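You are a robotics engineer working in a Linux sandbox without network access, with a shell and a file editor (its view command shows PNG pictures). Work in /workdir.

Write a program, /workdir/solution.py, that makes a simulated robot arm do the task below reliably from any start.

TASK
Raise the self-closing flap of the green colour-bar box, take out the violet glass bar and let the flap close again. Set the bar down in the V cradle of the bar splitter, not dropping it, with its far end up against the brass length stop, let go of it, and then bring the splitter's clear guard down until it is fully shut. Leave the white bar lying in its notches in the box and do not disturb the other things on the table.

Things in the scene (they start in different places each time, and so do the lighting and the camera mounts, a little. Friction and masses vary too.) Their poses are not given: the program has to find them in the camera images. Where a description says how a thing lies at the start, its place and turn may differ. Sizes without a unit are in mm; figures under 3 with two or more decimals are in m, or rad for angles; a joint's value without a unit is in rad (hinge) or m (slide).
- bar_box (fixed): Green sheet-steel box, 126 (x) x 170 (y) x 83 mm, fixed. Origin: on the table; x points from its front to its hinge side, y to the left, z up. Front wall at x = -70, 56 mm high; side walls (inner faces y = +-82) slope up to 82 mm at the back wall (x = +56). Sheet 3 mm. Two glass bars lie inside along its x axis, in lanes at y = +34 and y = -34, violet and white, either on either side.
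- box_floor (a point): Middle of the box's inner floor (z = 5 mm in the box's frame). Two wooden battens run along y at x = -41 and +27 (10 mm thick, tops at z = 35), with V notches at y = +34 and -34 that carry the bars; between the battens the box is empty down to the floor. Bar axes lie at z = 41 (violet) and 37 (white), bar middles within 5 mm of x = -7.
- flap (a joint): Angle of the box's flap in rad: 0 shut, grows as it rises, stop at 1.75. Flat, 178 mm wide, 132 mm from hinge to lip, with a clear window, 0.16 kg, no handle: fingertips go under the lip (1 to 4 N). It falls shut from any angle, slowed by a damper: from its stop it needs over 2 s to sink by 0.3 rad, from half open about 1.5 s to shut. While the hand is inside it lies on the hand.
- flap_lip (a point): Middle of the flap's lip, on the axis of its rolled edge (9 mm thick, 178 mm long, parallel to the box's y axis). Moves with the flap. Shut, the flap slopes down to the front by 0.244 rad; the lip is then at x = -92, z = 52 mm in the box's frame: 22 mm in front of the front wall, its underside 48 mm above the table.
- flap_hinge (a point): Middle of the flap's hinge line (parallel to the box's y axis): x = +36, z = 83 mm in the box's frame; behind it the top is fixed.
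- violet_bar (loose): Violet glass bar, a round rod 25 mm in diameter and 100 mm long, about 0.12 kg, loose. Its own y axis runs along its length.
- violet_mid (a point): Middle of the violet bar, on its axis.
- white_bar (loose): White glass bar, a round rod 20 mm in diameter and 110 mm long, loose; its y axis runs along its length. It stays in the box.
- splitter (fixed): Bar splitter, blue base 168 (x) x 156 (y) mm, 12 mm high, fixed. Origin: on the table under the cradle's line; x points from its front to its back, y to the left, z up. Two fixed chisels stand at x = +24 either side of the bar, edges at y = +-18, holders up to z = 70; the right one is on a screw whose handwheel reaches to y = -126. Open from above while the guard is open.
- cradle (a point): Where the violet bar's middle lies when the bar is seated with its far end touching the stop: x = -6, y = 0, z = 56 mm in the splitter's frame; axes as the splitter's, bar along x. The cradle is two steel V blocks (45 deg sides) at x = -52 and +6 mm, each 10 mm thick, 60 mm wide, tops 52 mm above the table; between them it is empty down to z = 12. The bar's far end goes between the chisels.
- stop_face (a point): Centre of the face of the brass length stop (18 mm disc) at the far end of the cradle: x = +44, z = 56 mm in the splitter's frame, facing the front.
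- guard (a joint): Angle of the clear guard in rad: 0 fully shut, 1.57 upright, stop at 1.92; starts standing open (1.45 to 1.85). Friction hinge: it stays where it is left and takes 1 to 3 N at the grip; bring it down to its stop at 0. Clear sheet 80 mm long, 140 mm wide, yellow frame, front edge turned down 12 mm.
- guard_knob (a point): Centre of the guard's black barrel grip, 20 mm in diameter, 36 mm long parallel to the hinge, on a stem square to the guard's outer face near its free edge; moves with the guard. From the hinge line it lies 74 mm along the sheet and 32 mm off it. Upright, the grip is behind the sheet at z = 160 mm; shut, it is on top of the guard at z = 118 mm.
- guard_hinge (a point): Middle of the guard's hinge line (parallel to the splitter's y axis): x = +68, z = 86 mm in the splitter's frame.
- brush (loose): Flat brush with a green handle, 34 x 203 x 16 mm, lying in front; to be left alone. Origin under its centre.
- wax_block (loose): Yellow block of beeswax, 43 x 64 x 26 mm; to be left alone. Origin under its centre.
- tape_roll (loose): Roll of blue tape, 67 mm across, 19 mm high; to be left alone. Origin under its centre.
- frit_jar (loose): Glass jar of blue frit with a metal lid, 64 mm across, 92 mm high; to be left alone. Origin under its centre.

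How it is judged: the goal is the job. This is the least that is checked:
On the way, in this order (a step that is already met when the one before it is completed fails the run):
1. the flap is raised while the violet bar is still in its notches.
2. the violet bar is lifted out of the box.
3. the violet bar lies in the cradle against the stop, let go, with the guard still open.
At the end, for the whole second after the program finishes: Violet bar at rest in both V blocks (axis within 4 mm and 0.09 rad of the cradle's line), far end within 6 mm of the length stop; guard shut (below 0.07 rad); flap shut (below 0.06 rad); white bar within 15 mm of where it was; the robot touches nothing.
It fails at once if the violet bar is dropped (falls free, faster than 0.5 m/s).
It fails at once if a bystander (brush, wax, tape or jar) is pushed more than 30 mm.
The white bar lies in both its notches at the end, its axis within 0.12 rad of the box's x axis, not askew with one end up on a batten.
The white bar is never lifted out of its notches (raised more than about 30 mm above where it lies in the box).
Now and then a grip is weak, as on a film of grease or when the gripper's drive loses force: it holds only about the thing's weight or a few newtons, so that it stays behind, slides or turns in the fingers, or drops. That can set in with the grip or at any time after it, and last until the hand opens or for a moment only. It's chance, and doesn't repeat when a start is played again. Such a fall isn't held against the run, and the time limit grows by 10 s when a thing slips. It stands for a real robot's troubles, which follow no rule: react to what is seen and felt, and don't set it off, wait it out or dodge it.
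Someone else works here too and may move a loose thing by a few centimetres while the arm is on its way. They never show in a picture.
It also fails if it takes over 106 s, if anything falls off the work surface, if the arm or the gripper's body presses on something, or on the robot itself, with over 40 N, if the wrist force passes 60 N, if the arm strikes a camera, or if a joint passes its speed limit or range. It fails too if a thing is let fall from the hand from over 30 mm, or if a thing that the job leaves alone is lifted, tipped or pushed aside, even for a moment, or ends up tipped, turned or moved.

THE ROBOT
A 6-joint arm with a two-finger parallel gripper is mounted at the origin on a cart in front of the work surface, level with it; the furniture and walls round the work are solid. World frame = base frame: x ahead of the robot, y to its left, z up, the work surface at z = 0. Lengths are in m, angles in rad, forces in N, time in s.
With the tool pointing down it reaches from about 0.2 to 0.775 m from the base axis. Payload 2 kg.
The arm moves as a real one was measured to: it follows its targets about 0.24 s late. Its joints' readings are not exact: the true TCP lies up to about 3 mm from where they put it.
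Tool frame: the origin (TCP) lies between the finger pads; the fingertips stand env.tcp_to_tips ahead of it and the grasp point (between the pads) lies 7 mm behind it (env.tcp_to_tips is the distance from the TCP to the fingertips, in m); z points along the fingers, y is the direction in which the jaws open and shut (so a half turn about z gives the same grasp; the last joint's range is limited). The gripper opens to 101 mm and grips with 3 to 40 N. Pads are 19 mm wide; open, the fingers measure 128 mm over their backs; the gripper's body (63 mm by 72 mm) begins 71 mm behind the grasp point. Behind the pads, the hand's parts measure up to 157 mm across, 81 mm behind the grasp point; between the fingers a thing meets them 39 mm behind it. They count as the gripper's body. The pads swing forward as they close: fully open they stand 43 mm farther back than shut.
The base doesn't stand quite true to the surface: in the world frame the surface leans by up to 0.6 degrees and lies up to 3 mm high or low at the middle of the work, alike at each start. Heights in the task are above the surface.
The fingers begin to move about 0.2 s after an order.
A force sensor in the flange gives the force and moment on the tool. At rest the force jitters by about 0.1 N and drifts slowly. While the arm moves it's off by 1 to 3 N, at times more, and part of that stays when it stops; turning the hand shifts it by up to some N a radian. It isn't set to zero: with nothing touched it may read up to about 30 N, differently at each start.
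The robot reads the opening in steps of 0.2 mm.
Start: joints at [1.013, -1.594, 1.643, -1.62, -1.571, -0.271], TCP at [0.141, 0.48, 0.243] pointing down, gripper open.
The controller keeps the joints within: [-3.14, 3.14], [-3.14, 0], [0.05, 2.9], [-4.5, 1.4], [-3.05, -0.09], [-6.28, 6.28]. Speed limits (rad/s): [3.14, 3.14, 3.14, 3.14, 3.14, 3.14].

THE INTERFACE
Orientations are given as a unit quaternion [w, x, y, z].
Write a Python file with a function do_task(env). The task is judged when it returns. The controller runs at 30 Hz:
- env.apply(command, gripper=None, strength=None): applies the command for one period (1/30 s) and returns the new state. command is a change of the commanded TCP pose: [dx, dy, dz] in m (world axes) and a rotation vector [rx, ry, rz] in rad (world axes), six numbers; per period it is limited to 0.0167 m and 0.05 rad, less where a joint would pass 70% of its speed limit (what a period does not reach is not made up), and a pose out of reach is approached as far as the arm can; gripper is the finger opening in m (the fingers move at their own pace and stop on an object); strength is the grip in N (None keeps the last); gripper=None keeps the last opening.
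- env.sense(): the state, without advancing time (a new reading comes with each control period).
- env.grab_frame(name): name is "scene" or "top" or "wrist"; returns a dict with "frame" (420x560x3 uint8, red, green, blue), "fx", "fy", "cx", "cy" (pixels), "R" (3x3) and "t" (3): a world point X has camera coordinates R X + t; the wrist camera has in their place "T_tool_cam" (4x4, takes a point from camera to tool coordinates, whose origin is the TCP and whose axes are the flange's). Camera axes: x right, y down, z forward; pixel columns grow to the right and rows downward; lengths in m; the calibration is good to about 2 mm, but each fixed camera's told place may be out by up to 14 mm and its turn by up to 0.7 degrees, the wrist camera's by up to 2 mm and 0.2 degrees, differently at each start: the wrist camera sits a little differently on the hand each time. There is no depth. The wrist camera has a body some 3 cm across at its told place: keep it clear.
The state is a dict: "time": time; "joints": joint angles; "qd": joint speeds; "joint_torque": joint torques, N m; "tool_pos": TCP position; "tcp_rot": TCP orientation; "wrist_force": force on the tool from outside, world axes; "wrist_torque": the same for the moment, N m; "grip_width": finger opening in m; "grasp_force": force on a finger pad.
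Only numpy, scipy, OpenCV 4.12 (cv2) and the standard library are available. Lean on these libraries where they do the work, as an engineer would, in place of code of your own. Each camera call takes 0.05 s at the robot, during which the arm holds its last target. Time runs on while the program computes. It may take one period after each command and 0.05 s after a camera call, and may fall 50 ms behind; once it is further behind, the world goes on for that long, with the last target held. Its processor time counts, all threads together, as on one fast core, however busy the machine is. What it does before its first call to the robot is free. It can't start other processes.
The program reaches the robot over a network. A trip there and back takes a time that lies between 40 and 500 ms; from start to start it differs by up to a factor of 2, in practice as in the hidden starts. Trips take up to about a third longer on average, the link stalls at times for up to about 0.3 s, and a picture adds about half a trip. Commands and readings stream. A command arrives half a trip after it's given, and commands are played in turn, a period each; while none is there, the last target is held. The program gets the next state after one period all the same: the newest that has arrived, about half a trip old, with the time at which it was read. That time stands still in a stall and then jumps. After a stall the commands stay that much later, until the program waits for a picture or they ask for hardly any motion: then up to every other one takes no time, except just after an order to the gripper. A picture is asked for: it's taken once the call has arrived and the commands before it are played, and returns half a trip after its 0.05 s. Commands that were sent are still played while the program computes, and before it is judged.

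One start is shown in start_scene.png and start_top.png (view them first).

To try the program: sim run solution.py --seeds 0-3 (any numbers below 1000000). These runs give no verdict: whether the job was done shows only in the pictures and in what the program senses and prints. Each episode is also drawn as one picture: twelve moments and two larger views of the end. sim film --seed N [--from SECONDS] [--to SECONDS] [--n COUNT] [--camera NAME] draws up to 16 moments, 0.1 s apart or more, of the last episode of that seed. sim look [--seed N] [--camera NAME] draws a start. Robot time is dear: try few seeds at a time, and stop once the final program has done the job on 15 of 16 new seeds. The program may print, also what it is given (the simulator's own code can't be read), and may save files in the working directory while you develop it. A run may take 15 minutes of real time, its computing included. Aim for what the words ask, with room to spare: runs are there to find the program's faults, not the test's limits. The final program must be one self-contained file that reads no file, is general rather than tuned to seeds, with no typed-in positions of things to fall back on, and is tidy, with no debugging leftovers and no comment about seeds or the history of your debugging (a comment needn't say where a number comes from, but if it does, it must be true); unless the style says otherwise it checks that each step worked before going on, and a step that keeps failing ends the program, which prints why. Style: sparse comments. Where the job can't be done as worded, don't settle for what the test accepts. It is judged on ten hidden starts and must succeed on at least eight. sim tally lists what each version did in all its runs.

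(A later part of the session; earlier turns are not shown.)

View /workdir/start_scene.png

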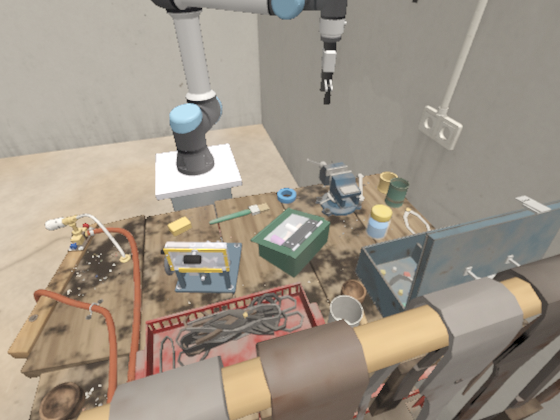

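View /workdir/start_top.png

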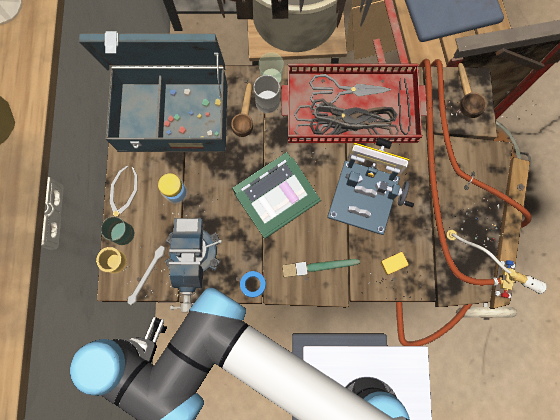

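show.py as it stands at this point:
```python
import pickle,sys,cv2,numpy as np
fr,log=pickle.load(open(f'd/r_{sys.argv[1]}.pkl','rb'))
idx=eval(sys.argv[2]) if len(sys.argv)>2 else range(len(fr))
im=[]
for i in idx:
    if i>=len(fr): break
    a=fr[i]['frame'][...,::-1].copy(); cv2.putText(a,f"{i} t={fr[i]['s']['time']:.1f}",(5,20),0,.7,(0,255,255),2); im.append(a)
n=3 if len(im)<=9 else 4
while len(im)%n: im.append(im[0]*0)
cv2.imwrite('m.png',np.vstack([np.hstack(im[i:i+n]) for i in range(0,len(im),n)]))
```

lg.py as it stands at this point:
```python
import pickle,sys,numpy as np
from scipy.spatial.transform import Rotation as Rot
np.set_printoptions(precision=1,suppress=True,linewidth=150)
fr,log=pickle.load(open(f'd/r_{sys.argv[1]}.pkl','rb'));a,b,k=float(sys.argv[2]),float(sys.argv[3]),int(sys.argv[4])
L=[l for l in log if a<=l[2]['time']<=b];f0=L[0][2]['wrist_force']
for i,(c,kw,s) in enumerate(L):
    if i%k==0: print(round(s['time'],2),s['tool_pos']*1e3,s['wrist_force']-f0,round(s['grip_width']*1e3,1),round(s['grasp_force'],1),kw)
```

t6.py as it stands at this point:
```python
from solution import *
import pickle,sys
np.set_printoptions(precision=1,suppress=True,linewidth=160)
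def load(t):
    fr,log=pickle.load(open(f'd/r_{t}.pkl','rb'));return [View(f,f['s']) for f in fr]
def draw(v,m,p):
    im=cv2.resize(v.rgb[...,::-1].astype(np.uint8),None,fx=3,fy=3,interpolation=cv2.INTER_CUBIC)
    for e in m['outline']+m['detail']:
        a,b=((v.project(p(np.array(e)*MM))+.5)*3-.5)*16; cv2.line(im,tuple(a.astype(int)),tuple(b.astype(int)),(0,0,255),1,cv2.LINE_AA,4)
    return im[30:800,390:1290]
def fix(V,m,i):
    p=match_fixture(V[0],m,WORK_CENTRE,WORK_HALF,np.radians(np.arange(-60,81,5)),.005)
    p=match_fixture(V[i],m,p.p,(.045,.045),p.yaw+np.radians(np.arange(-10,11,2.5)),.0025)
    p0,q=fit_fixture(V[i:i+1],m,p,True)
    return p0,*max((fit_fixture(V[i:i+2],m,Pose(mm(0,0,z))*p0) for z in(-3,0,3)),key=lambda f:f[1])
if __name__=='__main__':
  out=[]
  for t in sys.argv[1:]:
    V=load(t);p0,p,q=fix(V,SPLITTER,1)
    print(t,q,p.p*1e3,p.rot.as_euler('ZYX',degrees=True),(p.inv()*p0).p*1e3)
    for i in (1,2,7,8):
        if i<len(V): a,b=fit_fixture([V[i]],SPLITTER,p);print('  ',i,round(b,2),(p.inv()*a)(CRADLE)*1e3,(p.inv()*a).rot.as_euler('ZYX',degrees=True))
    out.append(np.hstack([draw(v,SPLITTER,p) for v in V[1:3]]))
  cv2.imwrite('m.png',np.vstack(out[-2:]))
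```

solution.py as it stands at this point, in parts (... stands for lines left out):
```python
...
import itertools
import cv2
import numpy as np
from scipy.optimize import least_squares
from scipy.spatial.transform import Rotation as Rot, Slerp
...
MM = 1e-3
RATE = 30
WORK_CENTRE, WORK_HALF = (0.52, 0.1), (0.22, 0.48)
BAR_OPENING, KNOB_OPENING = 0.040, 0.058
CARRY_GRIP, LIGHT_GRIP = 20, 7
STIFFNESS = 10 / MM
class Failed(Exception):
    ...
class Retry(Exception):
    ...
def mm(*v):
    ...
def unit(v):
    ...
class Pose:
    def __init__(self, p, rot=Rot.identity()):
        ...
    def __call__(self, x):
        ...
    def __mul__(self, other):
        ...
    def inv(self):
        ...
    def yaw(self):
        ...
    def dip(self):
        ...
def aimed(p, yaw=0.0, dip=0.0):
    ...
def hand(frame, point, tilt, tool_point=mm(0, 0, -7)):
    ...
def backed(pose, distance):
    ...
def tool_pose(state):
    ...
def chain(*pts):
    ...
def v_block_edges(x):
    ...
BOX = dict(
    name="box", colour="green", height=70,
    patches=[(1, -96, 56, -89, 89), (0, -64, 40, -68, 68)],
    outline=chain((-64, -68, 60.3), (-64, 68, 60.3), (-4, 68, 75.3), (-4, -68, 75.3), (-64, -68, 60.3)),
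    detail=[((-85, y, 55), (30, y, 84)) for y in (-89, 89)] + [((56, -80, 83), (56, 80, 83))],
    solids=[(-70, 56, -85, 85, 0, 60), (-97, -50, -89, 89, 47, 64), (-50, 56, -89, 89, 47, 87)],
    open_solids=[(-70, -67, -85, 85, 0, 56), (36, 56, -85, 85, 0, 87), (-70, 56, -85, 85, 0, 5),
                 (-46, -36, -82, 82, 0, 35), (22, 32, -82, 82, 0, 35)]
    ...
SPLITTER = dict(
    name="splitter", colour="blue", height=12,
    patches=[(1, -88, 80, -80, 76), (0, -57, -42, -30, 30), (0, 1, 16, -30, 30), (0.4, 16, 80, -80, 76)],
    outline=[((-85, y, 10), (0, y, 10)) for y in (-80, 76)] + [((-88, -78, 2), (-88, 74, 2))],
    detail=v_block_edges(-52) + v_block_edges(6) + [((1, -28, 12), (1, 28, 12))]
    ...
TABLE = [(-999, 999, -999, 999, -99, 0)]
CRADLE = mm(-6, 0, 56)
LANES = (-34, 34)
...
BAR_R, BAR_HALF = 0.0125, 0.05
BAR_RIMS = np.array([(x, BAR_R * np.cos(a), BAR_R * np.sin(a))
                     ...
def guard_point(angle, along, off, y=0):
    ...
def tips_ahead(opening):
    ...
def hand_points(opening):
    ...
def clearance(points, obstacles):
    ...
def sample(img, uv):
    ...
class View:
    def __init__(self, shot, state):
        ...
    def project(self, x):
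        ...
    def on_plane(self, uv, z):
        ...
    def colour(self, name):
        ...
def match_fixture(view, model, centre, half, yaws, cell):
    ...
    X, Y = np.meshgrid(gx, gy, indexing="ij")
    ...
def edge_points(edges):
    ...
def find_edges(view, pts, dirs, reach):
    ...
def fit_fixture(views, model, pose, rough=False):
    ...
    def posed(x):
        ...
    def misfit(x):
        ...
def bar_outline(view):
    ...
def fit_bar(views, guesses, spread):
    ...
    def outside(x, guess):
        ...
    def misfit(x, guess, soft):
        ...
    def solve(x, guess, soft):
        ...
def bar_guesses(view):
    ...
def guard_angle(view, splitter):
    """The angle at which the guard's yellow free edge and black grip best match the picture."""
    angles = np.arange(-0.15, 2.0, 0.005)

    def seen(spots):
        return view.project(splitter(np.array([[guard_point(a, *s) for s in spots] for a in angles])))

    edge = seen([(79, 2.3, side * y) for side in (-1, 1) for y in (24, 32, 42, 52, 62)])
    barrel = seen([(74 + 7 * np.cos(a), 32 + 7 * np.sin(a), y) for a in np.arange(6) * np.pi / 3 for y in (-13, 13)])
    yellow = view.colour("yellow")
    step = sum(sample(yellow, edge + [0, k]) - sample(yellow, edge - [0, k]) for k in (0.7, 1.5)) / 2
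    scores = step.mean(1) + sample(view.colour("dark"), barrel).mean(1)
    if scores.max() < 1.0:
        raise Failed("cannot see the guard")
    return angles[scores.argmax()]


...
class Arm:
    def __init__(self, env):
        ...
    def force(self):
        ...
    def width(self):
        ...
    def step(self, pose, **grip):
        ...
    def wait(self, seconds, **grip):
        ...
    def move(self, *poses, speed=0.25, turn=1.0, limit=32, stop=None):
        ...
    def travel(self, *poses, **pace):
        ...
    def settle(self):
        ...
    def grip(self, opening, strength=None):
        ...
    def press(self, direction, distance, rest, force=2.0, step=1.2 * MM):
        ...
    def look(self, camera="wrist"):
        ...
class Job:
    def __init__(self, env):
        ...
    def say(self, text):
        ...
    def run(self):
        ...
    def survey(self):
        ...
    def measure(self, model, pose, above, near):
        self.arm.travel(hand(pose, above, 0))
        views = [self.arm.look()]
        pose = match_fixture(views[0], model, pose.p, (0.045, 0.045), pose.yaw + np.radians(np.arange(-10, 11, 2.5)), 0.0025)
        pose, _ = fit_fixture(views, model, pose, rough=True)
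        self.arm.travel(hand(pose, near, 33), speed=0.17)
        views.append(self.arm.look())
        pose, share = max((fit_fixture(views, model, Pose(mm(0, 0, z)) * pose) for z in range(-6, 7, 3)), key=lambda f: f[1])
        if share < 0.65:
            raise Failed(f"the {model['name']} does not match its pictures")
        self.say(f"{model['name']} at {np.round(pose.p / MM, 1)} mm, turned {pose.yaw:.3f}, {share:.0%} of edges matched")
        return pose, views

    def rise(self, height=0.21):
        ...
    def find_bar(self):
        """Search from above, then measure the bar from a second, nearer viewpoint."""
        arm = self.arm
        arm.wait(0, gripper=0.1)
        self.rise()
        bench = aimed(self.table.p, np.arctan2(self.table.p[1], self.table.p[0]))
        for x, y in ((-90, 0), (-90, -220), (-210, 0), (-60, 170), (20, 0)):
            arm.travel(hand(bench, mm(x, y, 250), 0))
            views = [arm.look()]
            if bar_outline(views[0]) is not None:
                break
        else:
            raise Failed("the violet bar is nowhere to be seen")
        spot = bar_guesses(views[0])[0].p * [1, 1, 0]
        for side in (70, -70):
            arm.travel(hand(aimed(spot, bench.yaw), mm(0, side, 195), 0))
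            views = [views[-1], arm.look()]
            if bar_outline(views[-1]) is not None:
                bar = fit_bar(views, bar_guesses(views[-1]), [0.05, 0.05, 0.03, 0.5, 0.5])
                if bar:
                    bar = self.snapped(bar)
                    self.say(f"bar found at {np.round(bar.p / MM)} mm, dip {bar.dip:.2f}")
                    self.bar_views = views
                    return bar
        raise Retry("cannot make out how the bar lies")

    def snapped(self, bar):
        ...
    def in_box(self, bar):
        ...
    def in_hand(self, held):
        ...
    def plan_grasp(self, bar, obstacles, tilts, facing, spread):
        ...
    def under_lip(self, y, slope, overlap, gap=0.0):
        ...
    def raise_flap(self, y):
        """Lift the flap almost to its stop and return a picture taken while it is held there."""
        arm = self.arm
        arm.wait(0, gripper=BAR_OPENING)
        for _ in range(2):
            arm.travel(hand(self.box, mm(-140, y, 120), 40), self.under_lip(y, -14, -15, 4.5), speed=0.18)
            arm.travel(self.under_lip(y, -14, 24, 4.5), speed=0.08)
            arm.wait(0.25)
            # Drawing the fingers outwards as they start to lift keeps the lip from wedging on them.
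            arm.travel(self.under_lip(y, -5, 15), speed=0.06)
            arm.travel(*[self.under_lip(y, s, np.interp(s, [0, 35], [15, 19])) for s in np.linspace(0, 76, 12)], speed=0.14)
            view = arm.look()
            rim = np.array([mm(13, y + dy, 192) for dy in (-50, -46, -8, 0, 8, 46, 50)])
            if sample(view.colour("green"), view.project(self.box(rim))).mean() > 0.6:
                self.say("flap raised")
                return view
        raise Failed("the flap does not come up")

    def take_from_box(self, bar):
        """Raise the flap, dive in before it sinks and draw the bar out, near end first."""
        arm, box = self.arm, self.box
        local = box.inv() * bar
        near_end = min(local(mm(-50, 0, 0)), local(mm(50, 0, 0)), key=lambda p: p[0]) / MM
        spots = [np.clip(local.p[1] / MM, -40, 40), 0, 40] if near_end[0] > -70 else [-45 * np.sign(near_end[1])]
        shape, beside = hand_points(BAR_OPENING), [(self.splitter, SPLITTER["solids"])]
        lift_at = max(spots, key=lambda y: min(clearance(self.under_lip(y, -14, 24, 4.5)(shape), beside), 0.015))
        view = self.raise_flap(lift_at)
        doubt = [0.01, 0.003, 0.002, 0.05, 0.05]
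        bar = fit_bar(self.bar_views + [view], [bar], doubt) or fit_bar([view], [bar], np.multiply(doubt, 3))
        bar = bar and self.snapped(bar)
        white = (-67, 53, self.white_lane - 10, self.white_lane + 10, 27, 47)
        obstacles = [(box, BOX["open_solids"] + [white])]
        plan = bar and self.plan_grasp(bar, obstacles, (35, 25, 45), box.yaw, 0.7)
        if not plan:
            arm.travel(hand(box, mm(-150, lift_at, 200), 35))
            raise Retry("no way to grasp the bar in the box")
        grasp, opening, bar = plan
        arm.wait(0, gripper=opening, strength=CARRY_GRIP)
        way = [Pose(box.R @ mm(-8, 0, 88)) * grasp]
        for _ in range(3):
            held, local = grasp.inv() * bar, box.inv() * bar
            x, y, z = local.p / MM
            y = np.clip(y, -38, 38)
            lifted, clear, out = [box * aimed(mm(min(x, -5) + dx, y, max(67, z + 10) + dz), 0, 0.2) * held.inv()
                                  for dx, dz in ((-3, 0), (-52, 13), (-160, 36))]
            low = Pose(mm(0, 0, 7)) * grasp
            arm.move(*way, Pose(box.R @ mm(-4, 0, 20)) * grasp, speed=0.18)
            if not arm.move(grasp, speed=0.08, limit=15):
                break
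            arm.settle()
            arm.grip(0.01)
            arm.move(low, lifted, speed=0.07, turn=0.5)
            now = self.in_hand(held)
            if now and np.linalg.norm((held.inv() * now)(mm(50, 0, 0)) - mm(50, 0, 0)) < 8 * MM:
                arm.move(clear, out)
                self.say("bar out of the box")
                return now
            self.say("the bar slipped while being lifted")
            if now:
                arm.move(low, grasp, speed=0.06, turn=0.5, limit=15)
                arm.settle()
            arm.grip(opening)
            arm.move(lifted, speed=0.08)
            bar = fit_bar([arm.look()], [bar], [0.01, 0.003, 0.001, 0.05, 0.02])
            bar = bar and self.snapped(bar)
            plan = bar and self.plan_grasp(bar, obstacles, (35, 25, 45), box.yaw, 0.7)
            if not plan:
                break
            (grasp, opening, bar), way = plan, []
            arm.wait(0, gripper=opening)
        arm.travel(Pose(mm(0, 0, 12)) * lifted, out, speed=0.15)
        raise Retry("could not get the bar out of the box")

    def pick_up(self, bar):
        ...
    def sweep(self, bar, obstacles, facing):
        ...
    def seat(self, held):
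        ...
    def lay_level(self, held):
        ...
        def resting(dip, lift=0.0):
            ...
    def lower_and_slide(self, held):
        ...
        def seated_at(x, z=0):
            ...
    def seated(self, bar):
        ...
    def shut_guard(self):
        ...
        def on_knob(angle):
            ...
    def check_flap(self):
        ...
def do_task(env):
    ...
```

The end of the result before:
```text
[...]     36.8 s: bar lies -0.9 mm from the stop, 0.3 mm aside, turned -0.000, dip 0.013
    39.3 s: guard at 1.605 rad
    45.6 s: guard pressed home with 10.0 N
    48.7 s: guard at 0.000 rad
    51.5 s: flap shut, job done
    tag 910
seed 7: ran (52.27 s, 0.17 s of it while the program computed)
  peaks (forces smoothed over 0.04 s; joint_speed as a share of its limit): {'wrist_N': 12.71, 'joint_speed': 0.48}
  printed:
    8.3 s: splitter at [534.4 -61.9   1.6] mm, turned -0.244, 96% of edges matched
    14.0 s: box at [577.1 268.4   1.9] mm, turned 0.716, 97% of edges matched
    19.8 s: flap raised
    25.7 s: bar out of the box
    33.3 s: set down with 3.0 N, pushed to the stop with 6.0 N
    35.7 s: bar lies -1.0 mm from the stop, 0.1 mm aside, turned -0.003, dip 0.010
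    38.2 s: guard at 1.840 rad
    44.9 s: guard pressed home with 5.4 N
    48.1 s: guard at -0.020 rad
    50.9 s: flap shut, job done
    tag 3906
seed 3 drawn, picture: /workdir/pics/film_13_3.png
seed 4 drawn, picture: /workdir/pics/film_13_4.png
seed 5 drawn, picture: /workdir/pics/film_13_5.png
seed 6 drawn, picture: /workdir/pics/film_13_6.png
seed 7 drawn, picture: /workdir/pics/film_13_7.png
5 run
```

```bash
cd /workdir; python3 show.py 2446 "range(3,9)"; cat > pk.py <<'E'
import pickle,sys,numpy as np
np.set_printoptions(precision=1,suppress=True)
for t in sys.argv[1:]:
    fr,log=pickle.load(open(f'd/r_{t}.pkl','rb'));T=np.array([l[2]['time'] for l in log]);F=np.array([l[2]['wrist_force'] for l in log]);G=np.array([l[2]['grasp_force'] for l in log])
    from scipy.ndimage import median_filter
    D=F-median_filter(F,(181,1));n=np.linalg.norm(D,axis=1);print(t)
    for s in range(0,int(T[-1])+1):
        m=np.where((T>=s)&(T<s+1))[0]
        if len(m) and n[m].max()>8: k=m[n[m].argmax()];print('  ',round(T[k],2),D[k],round(G[k],1),log[k][2]['tool_pos']*1e3)
E
python3 pk.py 2446 9389 910 3906 4972; python3 lg.py 4972 22 38 10; python3 lg.py 9389 16 18.5 2
```

View /workdir/m.png

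```text
2446
   18.15 [-19.4 -15.8  -2.6] 9.5 [467.6 285.4  69.5]
   24.32 [-18.5 -13.8  -3.4] 9.2 [467.6 285.4  68.7]
9389
   17.42 [-21.4 -15.3  -2.4] 10.1 [529.1 223.5  69.8]
   22.16 [-5.3 -2.4  5.5] 17.9 [590.4 280.   37.5]
   34.97 [-8.5  2.6  4.4] 9.5 [537.5  -3.   53.2]
   42.33 [ -1.5 -10.    3.8] 5.9 [673.5 -37.9 142.2]
   45.97 [-3.4  1.2  9.6] 9.9 [549.2  -5.9 109.7]
   46.67 [-3.4  1.3  9.9] 9.8 [549.2  -5.9 109.7]
910
   17.99 [-15.7 -12.   -1.9] 7.9 [467.5 268.4  68.5]
   18.02 [-14.1 -11.4  -3. ] 7.2 [467.7 268.5  71. ]
   22.79 [ 3.7 -9.7  4.4] 4.9 [525.5 328.8  39.1]
   33.94 [-10.7   5.    6.9] 9.5 [584.1  -3.8  55.7]
   34.12 [-11.9   5.4   7. ] 9.3 [584.3  -3.8  55.7]
   41.94 [-3.6 -7.9  3.3] 10.6 [691.4 -60.7 157.3]
   44.98 [-2.7  0.7  7.8] 10.1 [596.  -10.1 112.2]
   45.55 [-4.1  1.  13.7] 9.0 [596.  -10.1 112. ]
   46.01 [-4.2  0.6 13.8] 9.0 [596.  -10.1 112. ]
3906
   17.85 [-11.4  -7.1  -4.6] 5.4 [524.3 177.5  70.6]
   22.64 [-8.3 -0.2  8.6] 18.7 [586.8 231.3  39.3]
   41.01 [ -1.3 -10.5   2.5] 11.2 [648.6 -90.9 146. ]
   44.98 [-3.   2.2  7.9] 10.2 [527.4 -60.4 110.3]
   45.12 [-3.1  2.2  8.2] 10.2 [527.4 -60.4 110.3]
4972
   18.69 [-14.9 -11.1  -2.6] 7.2 [489.2 203.7  69.6]
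   34.94 [-11.5   3.8   7.1] 9.3 [531.6  28.5  55.2]
   35.08 [-11.9   3.7   7.1] 9.3 [531.7  28.5  55.2]
   49.89 [-1.3 -0.  10.4] 9.1 [542.2  23.7 110. ]
   50.88 [-1.  -0.3 12.7] 8.8 [542.2  23.7 109.6]
   51.01 [-0.8 -0.2 12.7] 8.8 [542.2  23.7 109.6]
22.0 [539.8 262.1  98.9] [0. 0. 0.] 40.0 0.0 {}
22.32 [540.3 262.8  64.1] [-0.8 -0.3  1.1] 40.0 0.0 {}
22.67 [541.9 264.5  48.6] [-0.3 -0.8  1.9] 40.0 0.0 {}
23.0 [543.  265.8  39.9] [-0.  -0.9  1.1] 40.0 0.0 {}
23.32 [543.2 265.9  39.1] [ 0.  -0.6  1.4] 40.0 0.0 {}
23.67 [543.3 265.9  39.1] [-3.  -3.   4.6] 24.0 18.4 {}
23.98 [543.3 265.9  39.1] [-1.9 -2.5  3.6] 24.0 18.2 {}
24.33 [543.1 265.8  39.4] [-0.4 -0.7 -0.8] 24.0 17.8 {}
24.67 [542.3 264.6  50.1] [-0.2 -2.1 -1. ] 24.0 17.8 {}
25.0 [540.1 262.3  64.2] [-0.6 -0.4 -0. ] 24.0 17.8 {}
25.33 [539.  261.5  67.5] [-0.4 -1.1 -0.3] 24.0 17.8 {}
26.12 [538.9 261.5  67.7] [-0.6 -0.9 -0.6] 24.0 17.8 {}
26.46 [531.3 252.5  70.8] [ 1.1  0.3 -0.4] 24.0 17.8 {}
26.79 [491.8 204.7  86.3] [ 0.8 -0.6 -0.5] 24.0 17.8 {}
27.12 [448.1 154.  100.3] [-0.9 -1.2  0. ] 24.0 17.8 {}
27.46 [437.5 140.  103.4] [ 0.5 -0.4 -0.9] 24.0 17.8 {}
27.78 [436.5 124.9 105.7] [-0.9 -1.4  0.2] 24.0 17.8 {}
28.12 [436.1 106.7 108.4] [ 0.3 -0.6 -0.7] 24.0 17.8 {}
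28.46 [435.7  88.6 111.6] [-0.3  1.4 -0.5] 24.0 17.8 {}
28.79 [448.4  68.8 115.7] [-0.2  0.8  1.3] 24.0 17.8 {}
29.12 [498.2  44.1 117.9] [ 0.4 -0.3  0.2] 24.0 17.8 {}
29.44 [511.7  37.4 118. ] [0.2 0.6 0.2] 24.0 17.8 {}
30.23 [513.   36.8 118. ] [0.1 0.3 0.1] 24.0 17.8 {}
30.57 [513.6  36.5 116.9] [-0.1 -0.1  0.5] 24.0 17.8 {}
30.91 [522.6  32.5  96.2] [ 0.1 -0.4  0.7] 24.0 17.8 {}
31.24 [525.4  31.   75. ] [-0.   0.7  0.3] 24.0 17.8 {}
31.56 [526.4  30.6  67.4] [-0.   0.5  0.1] 24.0 17.8 {}
31.91 [527.6  30.   58.6] [ 0.2  0.4 -0.7] 24.4 8.3 {}
32.24 [527.7  30.   57.4] [0.3 0.3 0.1] 24.4 8.3 {}
32.57 [527.8  29.9  57. ] [-0.   0.2  0.2] 24.4 8.3 {}
32.89 [528.   30.   55.4] [-0.3  1.2  3. ] 24.4 8.5 {}
33.24 [528.1  30.   55.3] [-0.7  2.   4.6] 24.4 8.6 {}
33.57 [528.1  30.   55.3] [0.4 1.7 3.5] 24.4 8.6 {}
33.9 [528.1  30.   55.4] [1.  1.6 2.1] 24.4 8.4 {}
34.24 [528.2  30.   55.3] [-1.   2.6  2.5] 24.4 8.6 {}
34.57 [530.7  29.   55.3] [-0.6  2.8  1.7] 24.4 8.5 {}
34.9 [531.6  28.6  55.2] [-10.4   5.5   7.7] 24.4 9.2 {}
35.24 [532.   28.3  55.3] [-0.6  2.4  0.9] 24.4 8.2 {}
35.57 [532.   28.3  55.3] [-0.5  2.4  1.4] 24.4 8.2 {}
35.91 [532.3  28.2  55.3] [-0.6  2.8  1.4] 24.4 8.2 {}
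36.24 [533.   27.9  55.3] [-0.6  2.8  1.2] 24.4 8.2 {}
36.58 [533.1  27.8  55.3] [-0.9  2.5  1.6] 24.4 8.2 {}
36.91 [533.6  27.6  55.3] [-0.9  2.7  1.4] 24.4 8.2 {}
37.24 [534.1  27.3  55.4] [-0.7  2.9  1.5] 24.4 8.2 {}
37.58 [534.2  27.3  55.3] [-0.6  2.4  1.6] 24.4 8.2 {}
37.91 [534.2  27.   55.4] [-0.3  0.3  1.2] 40.0 0.0 {}
16.04 [533.3 227.2  23.6] [0. 0. 0.] 40.0 0.0 {}
16.1 [533.6 227.5  23.1] [-0.  -0.   0.2] 40.0 0.0 {}
16.17 [533.8 227.7  22.8] [-0.1  0.2  0.5] 40.0 0.0 {}
16.24 [533.9 227.8  22.7] [-0.2  0.3  0.3] 40.0 0.0 {}
16.29 [534.  227.8  22.7] [-0.4 -0.1  0.1] 40.0 0.0 {}
16.37 [533.9 227.7  23.3] [ 0.2  0.  -0.2] 40.0 0.0 {}
16.43 [533.7 227.6  24.6] [0.1 0.4 0.2] 40.0 0.0 {}
16.5 [533.3 227.3  26.7] [0.4 0.4 0.2] 40.0 0.0 {}
16.57 [532.9 226.9  29.7] [ 0.9 -0.8 -0.6] 40.0 0.0 {}
16.64 [532.4 226.4  32.8] [ 1.3 -0.7 -0.3] 40.0 0.0 {}
16.7 [531.9 226.   35.7] [ 1.3 -0.2 -1.7] 40.0 0.6 {}
16.77 [531.3 225.5  39.1] [ 0.9  0.2 -1.6] 40.0 0.7 {}
16.83 [530.8 225.   42.5] [-0.4  0.4 -0.9] 40.0 0.5 {}
16.9 [530.3 224.5  45.6] [ 0.1  0.3 -0.7] 40.0 0.5 {}
16.96 [530.  224.2  47.7] [ 0.   0.3 -0.4] 40.0 0.5 {}
17.04 [529.6 224.   49.8] [ 0.6  0.7 -0.6] 40.0 0.4 {}
17.1 [529.4 223.8  50.9] [ 0.2  0.2 -1.3] 40.0 0.4 {}
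17.18 [529.2 223.7  52.6] [ 0.1  0.1 -1.6] 40.0 0.5 {}
17.23 [529.  223.5  55. ] [ 0.  -1.  -1.8] 40.0 0.9 {}
17.31 [528.9 223.4  59.7] [-5.6 -3.4 -2. ] 40.0 3.1 {}
17.38 [528.9 223.4  65.2] [-12.9  -9.3  -1.8] 40.0 6.7 {}
17.43 [529.1 223.5  69.8] [-21.2 -15.3  -2.4] 40.2 10.1 {}
17.5 [530.  224.2  78.1] [-17.3 -13.2  -0.6] 40.2 8.4 {}
17.57 [532.1 225.8  88.1] [-6.8 -5.7 -0.2] 40.2 4.1 {}
17.64 [534.2 227.6  96.8] [-5.3 -6.4 -1.1] 40.0 3.1 {}
17.7 [536.1 229.5 104.1] [-3.9 -3.5 -0.3] 40.0 2.6 {}
17.77 [538.7 231.9 112.4] [-2.3 -3.9  0.1] 40.0 2.2 {}
17.83 [541.7 234.7 120.5] [-4.  -4.2  0.6] 40.0 1.9 {}
17.91 [545.4 238.3 129.2] [-3.  -1.2 -0.8] 40.0 1.7 {}
17.98 [549.  241.8 136.8] [-1.9 -2.4 -0.5] 40.0 1.5 {}
18.03 [552.5 245.1 143.1] [-2.1 -2.8  1. ] 40.0 1.4 {}
18.1 [556.7 249.2 150. ] [-1.4 -2.9  0.4] 40.0 1.2 {}
18.17 [561.3 253.5 156.5] [-0.6 -2.2 -0.1] 40.0 1.1 {}
18.23 [565.6 257.6 161.8] [-0.6 -2.  -0.6] 40.0 1.1 {}
18.31 [572.1 263.7 168.8] [-1.9 -2.7 -1.6] 40.0 1.0 {}
18.37 [576.9 268.2 173.1] [-1.1 -2.2 -1. ] 40.0 0.9 {}
18.43 [582.4 273.5 177.6] [-1.6 -0.9  0.8] 40.0 0.8 {}
18.5 [587.7 278.5 181.2] [-0.5 -1.3 -0.5] 40.0 1.0 {}
```

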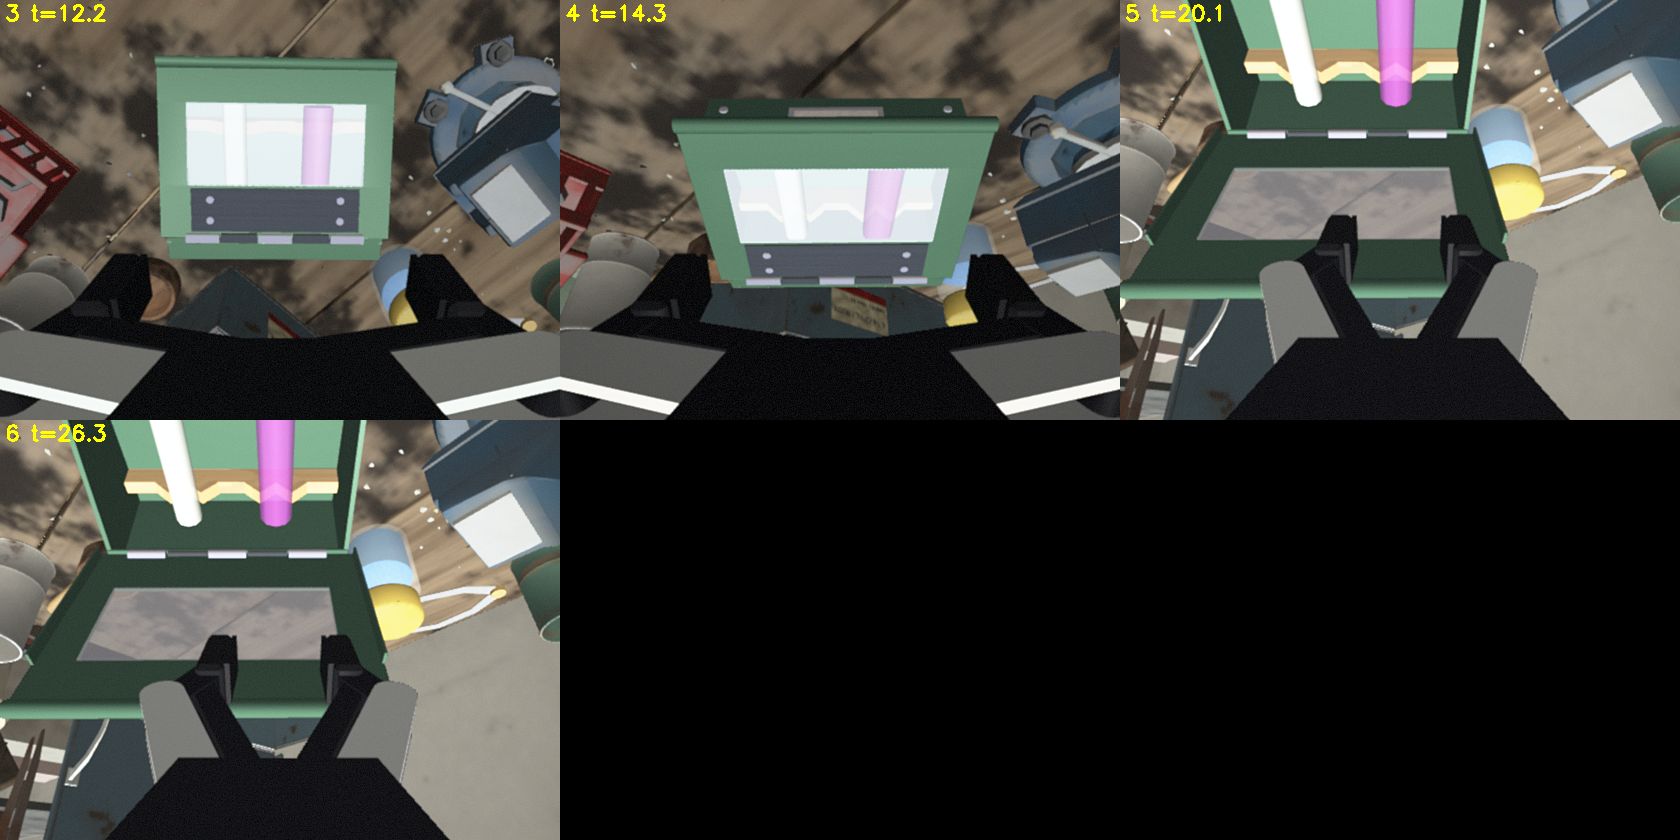

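```bash
cd /workdir; python3 - <<'E'
exec(open('ed.py').read())
rep("-14, 24, 4.5)","-14, 26, 4.0)",2);rep("-14, -15, 4.5)","-14, -15, 4.0)")
rep('''            arm.travel(self.under_lip(y, -5, 15), speed=0.06)
            arm.travel(*[self.under_lip(y, s, np.interp(s, [0, 35], [15, 19])) for s in np.linspace(0, 76, 12)], speed=0.14)
''','''            arc = [self.under_lip(y, s, np.interp(s, [-5, 25, 40, 65], [18.5, 14, 14, 19])) for s in np.linspace(-5, 76, 16)]
            arm.travel(*arc, speed=0.1)
''')
rep("rim = np.array([mm(13, y + dy, 192) for dy in (-50, -46, -8, 0, 8, 46, 50)])","rim = np.array([mm(13, y + dy, z) for dy in (-10, -5, 0, 5, 10) for z in (194, 198, 202)])")
rep("view.project(self.box(rim))).mean() > 0.6","view.project(self.box(rim))).mean() > 0.4")
rep("(79, 2.3, side","(79.5, 2.2, side")
rep("np.round(pose.p / MM, 1)","np.round(pose.p / MM).astype(int)");rep("np.round(bar.p / MM)","np.round(bar.p / MM).astype(int)")
save()
E
cat > t11.py <<'E'
from t6 import *
for t in sys.argv[1:]:
    V=load(t);p0,sp,q=fix(V,SPLITTER,1);b0,box,qb=fix(V,BOX,3);v=V[5];y=(box.inv()*v.tool).p[1]*1e3
    rim = np.array([mm(13, y + dy, z) for dy in (-10, -5, 0, 5, 10) for z in (194, 198, 202)]);uv=v.project(box(rim))
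    print(t,sample(v.colour('green'),uv).mean(),uv[6:9].ravel(),sample(v.rgb,uv).mean((0,1)),[round(float(guard_angle(V[i],sp)),3) for i in(9,10) if i<len(V)])
E
python3 t11.py s1a 9466 967 4972 2446 9389 910 3906; python3 lg.py 9389 41.8 44 6
cat > inj.py <<'E'

class _Inj(_Rec):
    # MODE: (kind, seconds after the first grip of the bar, duration)
    def __init__(s, env):
        super().__init__(env); s.t0=None; s.order=None; s.n=0; s.done=False; s.on=False
    def apply(s, c, **k):
        if k.get('gripper') is not None: s.order=k['gripper']
        st=s.env.sense()
        if s.t0 is None and s.order==0.01 and st['grip_width']<.026: s.t0=s.n
        s.n+=1
        w,at,dur=MODE
        if s.t0 is not None and not s.done and s.n-s.t0>=at*30:
            if not s.on: print('INJECT',MODE,st['time'],st['tool_pos']); s.on=True
            if s.order>0.03 or s.n-s.t0>(at+dur)*30: s.done=True; k['gripper']=s.order
            else: k['gripper']=w
        return super().apply(c, **k)
_Rec0=_Rec
def do_task(env):
    r=_Inj(env)
    try: _task(r)
    finally: _pk.dump((r.fr,r.log),open(f'd/r_{NAME}.pkl','wb'))
E
cat > inj.sh <<'E'
# name seed mode
(cat solution.py rec.py inj.py; echo "NAME='$1'; MODE=$3") > dev_$1.py; sim run dev_$1.py --seeds $2; rm dev_$1.py
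E
bash inj.sh A 5 "(0.030,0.1,1.5)"; bash inj.sh B 1 "(0.030,3.6,0.5)"; bash inj.sh C 8 "(0.0247,3.0,99)"
```

```text
s1a 1.0 [274.6 260.7 274.5 268.1 274.5 275.7] [47.5 66.6 58. ] [1.72, 0.01]
9466 1.0 [274.6 260.6 274.5 268.1 274.4 275.7] [57.3 76.8 63.2] []
967 1.0 [274.6 260.6 274.5 268.1 274.5 275.7] [51.9 72.6 60.3] [1.775, -0.01]
4972 1.0 [274.6 260.7 274.5 268.2 274.5 275.7] [58.3 77.6 65.3] [1.77, 0.01]
2446 1.0 [274.6 260.6 274.5 268.  274.5 275.6] [46.5 63.8 53.3] []
9389 1.0 [274.6 260.7 274.5 268.1 274.5 275.7] [62.1 82.3 70.9] [1.89, 0.01]
910 1.0 [274.6 260.7 274.5 268.1 274.5 275.7] [53.7 74.3 65.3] [1.6, 0.03]
3906 1.0 [274.6 260.8 274.5 268.2 274.5 275.8] [53.7 73.1 61.7] [1.835, 0.01]
41.83 [673.4 -37.7 142.4] [0. 0. 0.] 58.0 0.0 {}
42.02 [673.5 -37.7 142.2] [-0.3 -0.2 -0. ] 58.0 0.0 {}
42.23 [673.5 -37.7 142.2] [-0.2 -0.1 -0.3] 49.8 0.0 {}
42.43 [673.5 -38.4 142.4] [-1.4 -4.4  1.2] 35.7 11.5 {}
42.63 [673.5 -38.4 142.4] [-1.1 -4.4  1.3] 35.7 11.5 {}
42.83 [673.5 -38.4 142.4] [-0.3 -4.7  0.4] 35.7 11.4 {}
43.02 [671.4 -37.9 143.9] [ 1.7 -4.5 -1.9] 35.7 11.1 {}
43.23 [662.5 -35.5 149.7] [ 0.  -4.8 -3.8] 35.7 10.9 {}
43.42 [649.6 -32.1 155.9] [ 0.2 -4.2 -3.5] 35.7 10.6 {}
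43.62 [635.1 -28.3 160. ] [ 0.8 -3.8 -3.4] 35.7 10.3 {}
43.83 [620.  -24.3 161.2] [ 2.9 -3.6 -2.7] 35.7 10.2 {}
seed 5: ran (62.24 s, 0.26 s of it while the program computed)
  peaks (forces smoothed over 0.04 s; joint_speed as a share of its limit): {'wrist_N': 13.94, 'joint_speed': 0.49}
  printed:
    8.7 s: splitter at [602  -7   1] mm, turned -0.399, 93% of edges matched
    14.3 s: box at [563 330   0] mm, turned 0.774, 94% of edges matched
    20.2 s: flap raised
    INJECT (0.03, 0.1, 1.5) 23.1417 [0.52621967 0.34114482 0.03742094]
    25.1 s: the bar slipped while being lifted
    31.9 s: bar out of the box
    41.9 s: set down with 3.3 N, pushed to the stop with 9.4 N
    44.3 s: bar lies -1.2 mm from the stop, 0.2 mm aside, turned -0.001, dip 0.013
    46.8 s: guard at 1.700 rad
    54.6 s: guard pressed home with 10.4 N
    57.8 s: guard at 0.010 rad
    60.8 s: flap shut, job done
seed 5 drawn, picture: /workdir/pics/film_14_5.png
1 run
seed 1: ran (78.26 s, 0.57 s of it while the program computed)
  peaks (forces smoothed over 0.04 s; joint_speed as a share of its limit): {'wrist_N': 17.86, 'joint_speed': 0.51}
  printed:
    9.2 s: splitter at [593 -48   3] mm, turned -0.464, 97% of edges matched
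    15.3 s: box at [590 260   2] mm, turned 0.944, 95% of edges matched
    21.2 s: flap raised
    27.4 s: bar out of the box
    INJECT (0.03, 3.6, 0.5) 28.275 [0.50718463 0.07975165 0.10517327]
    30.8 s: the bar was lost on the way
    36.1 s: bar found at [498 138  13] mm, dip -0.01
    56.7 s: set down with 0.1 N, pushed to the stop with 11.4 N
    59.7 s: bar lies -0.3 mm from the stop, -0.0 mm aside, turned -0.000, dip 0.011
    62.4 s: guard at 1.665 rad
    70.2 s: guard pressed home with 10.2 N
    73.7 s: guard at 0.005 rad
    76.8 s: flap shut, job done
seed 1 drawn, picture: /workdir/pics/film_15_1.png
1 run
seed 8: ran (55.18 s, 0.16 s of it while the program computed)
  peaks (forces smoothed over 0.04 s; joint_speed as a share of its limit): {'wrist_N': 14.26, 'joint_speed': 0.47}
  printed:
    8.9 s: splitter at [510  41   2] mm, turned -0.434, 94% of edges matched
    14.7 s: box at [578 287   2] mm, turned 0.876, 97% of edges matched
    20.5 s: flap raised
    26.3 s: bar out of the box
    INJECT (0.0247, 3.0, 99) 26.6583 [0.44879245 0.18499746 0.0994153 ]
    35.3 s: set down with 2.7 N, pushed to the stop with 3.7 N
    37.6 s: bar lies -1.0 mm from the stop, -0.0 mm aside, turned -0.000, dip 0.012
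    40.2 s: guard at 1.740 rad
    47.9 s: guard pressed home with 9.2 N
    51.0 s: guard at 0.010 rad
    53.8 s: flap shut, job done
seed 8 drawn, picture: /workdir/pics/film_16_8.png
1 run
```

```bash
cd /workdir; python3 show.py B "range(7,19)"; python3 pk.py A B C;  python3 lg.py C 26 31 10; sim film --seed 1 --from 28 --to 33 --n 12 --camera top
```

View /workdir/m.png

```text
A
   17.8 [-9.7 -5.7 -2.4] 4.6 [469.  286.7  74.8]
   23.08 [ 2.1 -9.1  6.5] 18.9 [526.1 341.1  37.2]
   28.89 [  1.4 -13.8   7.7] 18.4 [524.6 339.9  37.2]
   41.98 [-9.9  3.   5.6] 9.2 [584.2  -1.   53.5]
   42.2 [-11.    3.3   5.9] 9.3 [584.2  -1.   53.5]
   49.63 [-2.7 -7.2  3.7] 4.2 [701.  -50.3 151.5]
   53.96 [-4.4  0.2 11.6] 9.1 [594.3  -5.3 108.7]
   54.84 [-3.9  0.2 12.9] 9.1 [594.3  -5.3 108.6]
B
   24.2 [-18.3  -1.5  13.2] 16.7 [605.7 224.3  39.1]
   42.08 [-3.6  0.   7.5] 17.5 [480.7 136.4  10.9]
   56.34 [-9.7  4.1  1.1] 8.7 [572.1 -37.3  57.5]
   57.14 [-9.1  4.   1. ] 8.7 [572.1 -37.3  57.4]
   65.28 [-3.  -9.1  5. ] 5.4 [688.3 -95.2 154.4]
   69.78 [-4.1  0.4 12.7] 8.8 [586.9 -44.6 110.4]
   70.72 [-3.3 -0.2 12.8] 8.6 [586.9 -44.6 110.3]
C
   23.31 [-0.8 -5.4  6.8] 19.3 [541.9 296.6  38.8]
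   47.92 [-4.2 -0.1 11.3] 9.0 [503.   43.8 109. ]
   48.25 [-4.5 -0.3 12.6] 9.0 [502.9  43.8 109. ]
26.02 [517.5 267.5  75.8] [0. 0. 0.] 24.0 18.4 {}
26.35 [475.2 215.6  91.4] [-2.5 -0.1  0.5] 24.0 18.4 {}
26.69 [446.4 182.2 100.2] [-2.1  0.2  1. ] 24.0 18.4 {'gripper': 0.0247}
27.0 [436.2 169.7 103.1] [-2.2  0.5  0.4] 24.0 18.4 {'gripper': 0.0247}
27.35 [426.9 152.7 105.6] [-1.1 -1.1  0.2] 24.7 2.9 {'gripper': 0.0247}
27.69 [416.6 133.2 108.2] [-2.1 -1.5  1.1] 24.7 2.9 {'gripper': 0.0247}
28.02 [406.5 113.8 111. ] [-3.2 -2.1  0.6] 24.7 2.9 {'gripper': 0.0247}
28.36 [406.   93.3 114.8] [-4.5 -3.3 -0.3] 24.7 2.9 {'gripper': 0.0247}
28.68 [453.1  68.  117.4] [-3.2 -4.1  0.5] 24.7 2.9 {'gripper': 0.0247}
29.02 [471.6  58.4 117.5] [-3.  -3.7  0.6] 24.7 2.9 {'gripper': 0.0247}
29.73 [473.3  57.6 117.5] [-3.7 -3.6  0.7] 24.7 2.9 {'gripper': 0.0247}
30.07 [473.9  57.3 116.4] [-3.8 -3.3  1.6] 24.7 2.9 {'gripper': 0.0247}
30.39 [482.9  53.3  95.6] [-3.5 -3.9  1.7] 24.7 2.9 {'gripper': 0.0247}
30.74 [485.7  51.8  73.9] [-3.3 -3.6  0.4] 24.7 2.9 {'gripper': 0.0247}
picture: /workdir/pics/part_1_1.png
```

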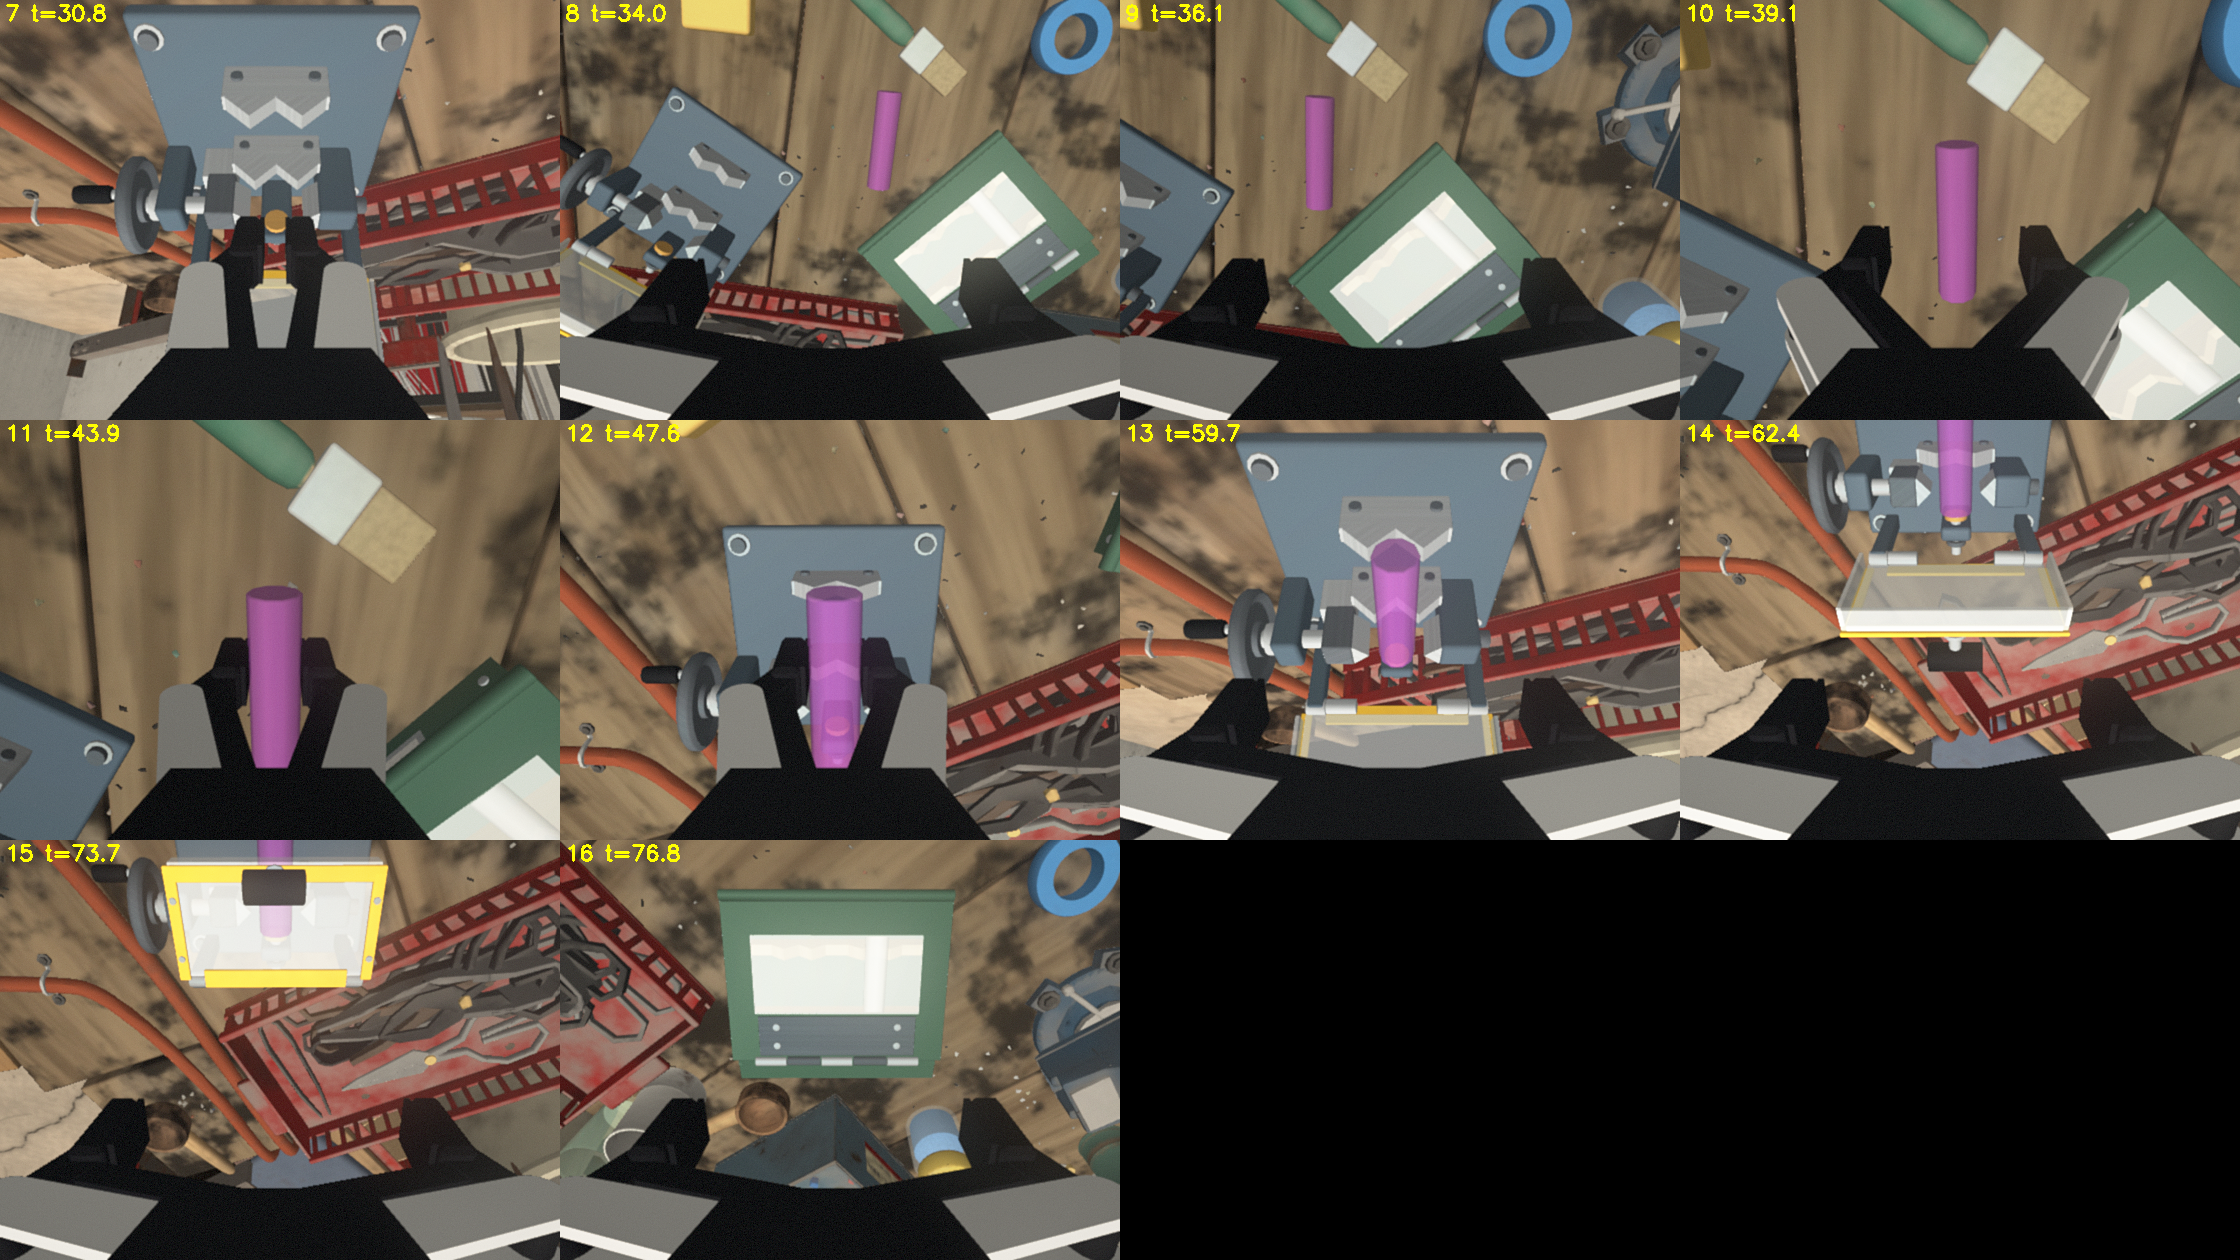

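```bash
cd /workdir; bash inj.sh D 8 "(0.0248,3.0,99)" > D.txt & bash inj.sh E 9 "(0.030,1.75,0.5)" > E.txt &  bash inj.sh F 10 "(0.030,6.0,0.5)" > F.txt; wait; cat D.txt E.txt F.txt
```

```text
seed 8: ran (60.16 s, 0.29 s of it while the program computed)
  peaks (forces smoothed over 0.04 s; joint_speed as a share of its limit): {'wrist_N': 14.43, 'joint_speed': 0.47}
  printed:
    8.9 s: splitter at [510  41   2] mm, turned -0.434, 94% of edges matched
    14.6 s: box at [578 287   2] mm, turned 0.876, 95% of edges matched
    20.5 s: flap raised
    25.4 s: the bar slipped while being lifted
    INJECT (0.0248, 3.0, 99) 26.7083 [0.53697742 0.29150413 0.06738519]
    32.4 s: bar out of the box
    40.3 s: set down with 2.4 N, pushed to the stop with 8.7 N
    42.6 s: bar lies -1.0 mm from the stop, -0.0 mm aside, turned -0.000, dip 0.012
    45.1 s: guard at 1.740 rad
    52.8 s: guard pressed home with 9.4 N
    55.9 s: guard at 0.010 rad
    58.7 s: flap shut, job done
seed 8 drawn, picture: /workdir/pics/film_19_8.png
1 run
seed 9: ran (64.88 s, 0.56 s of it while the program computed)
  peaks (forces smoothed over 0.04 s; joint_speed as a share of its limit): {'wrist_N': 11.54, 'joint_speed': 0.48}
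  printed:
    8.8 s: splitter at [595  -1   2] mm, turned -0.417, 93% of edges matched
    14.4 s: box at [576 265   1] mm, turned 0.943, 97% of edges matched
    20.2 s: flap raised
    INJECT (0.03, 1.75, 0.5) 25.3167 [0.53441659 0.2668348  0.06675087]
    26.2 s: bar out of the box
    27.4 s: the bar was lost on the way
    32.9 s: bar found at [525 253  42] mm, dip -0.00
    39.9 s: flap raised
    46.1 s: bar out of the box
    58.4 s: set down with 8.5 N, pushed to the stop with 8.2 N
    60.8 s: bar lies -0.9 mm from the stop, -0.0 mm aside, turned -0.001, dip 0.014
    stopped: cannot see the guard
seed 9 drawn, picture: /workdir/pics/film_17_9.png
1 run
seed 10: ran (59.69 s, 0.24 s of it while the program computed)
  peaks (forces smoothed over 0.04 s; joint_speed as a share of its limit): {'wrist_N': 21.42, 'joint_speed': 0.51}
  printed:
    8.6 s: splitter at [592 -14   2] mm, turned -0.459, 98% of edges matched
    14.1 s: box at [609 284   1] mm, turned 0.660, 91% of edges matched
    20.1 s: flap raised
    26.1 s: bar out of the box
    INJECT (0.03, 6.0, 0.5) 29.875 [0.55612291 0.00380598 0.11645547]
    39.0 s: set down with -9.9 N, pushed to the stop with 1.3 N
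    41.6 s: bar lies 1.6 mm from the stop, 0.3 mm aside, turned -0.004, dip 0.016
    44.2 s: guard at 1.795 rad
    52.1 s: guard pressed home with 6.6 N
    55.4 s: guard at 0.000 rad
    58.3 s: flap shut, job done
seed 10 drawn, picture: /workdir/pics/film_18_10.png
1 run
```

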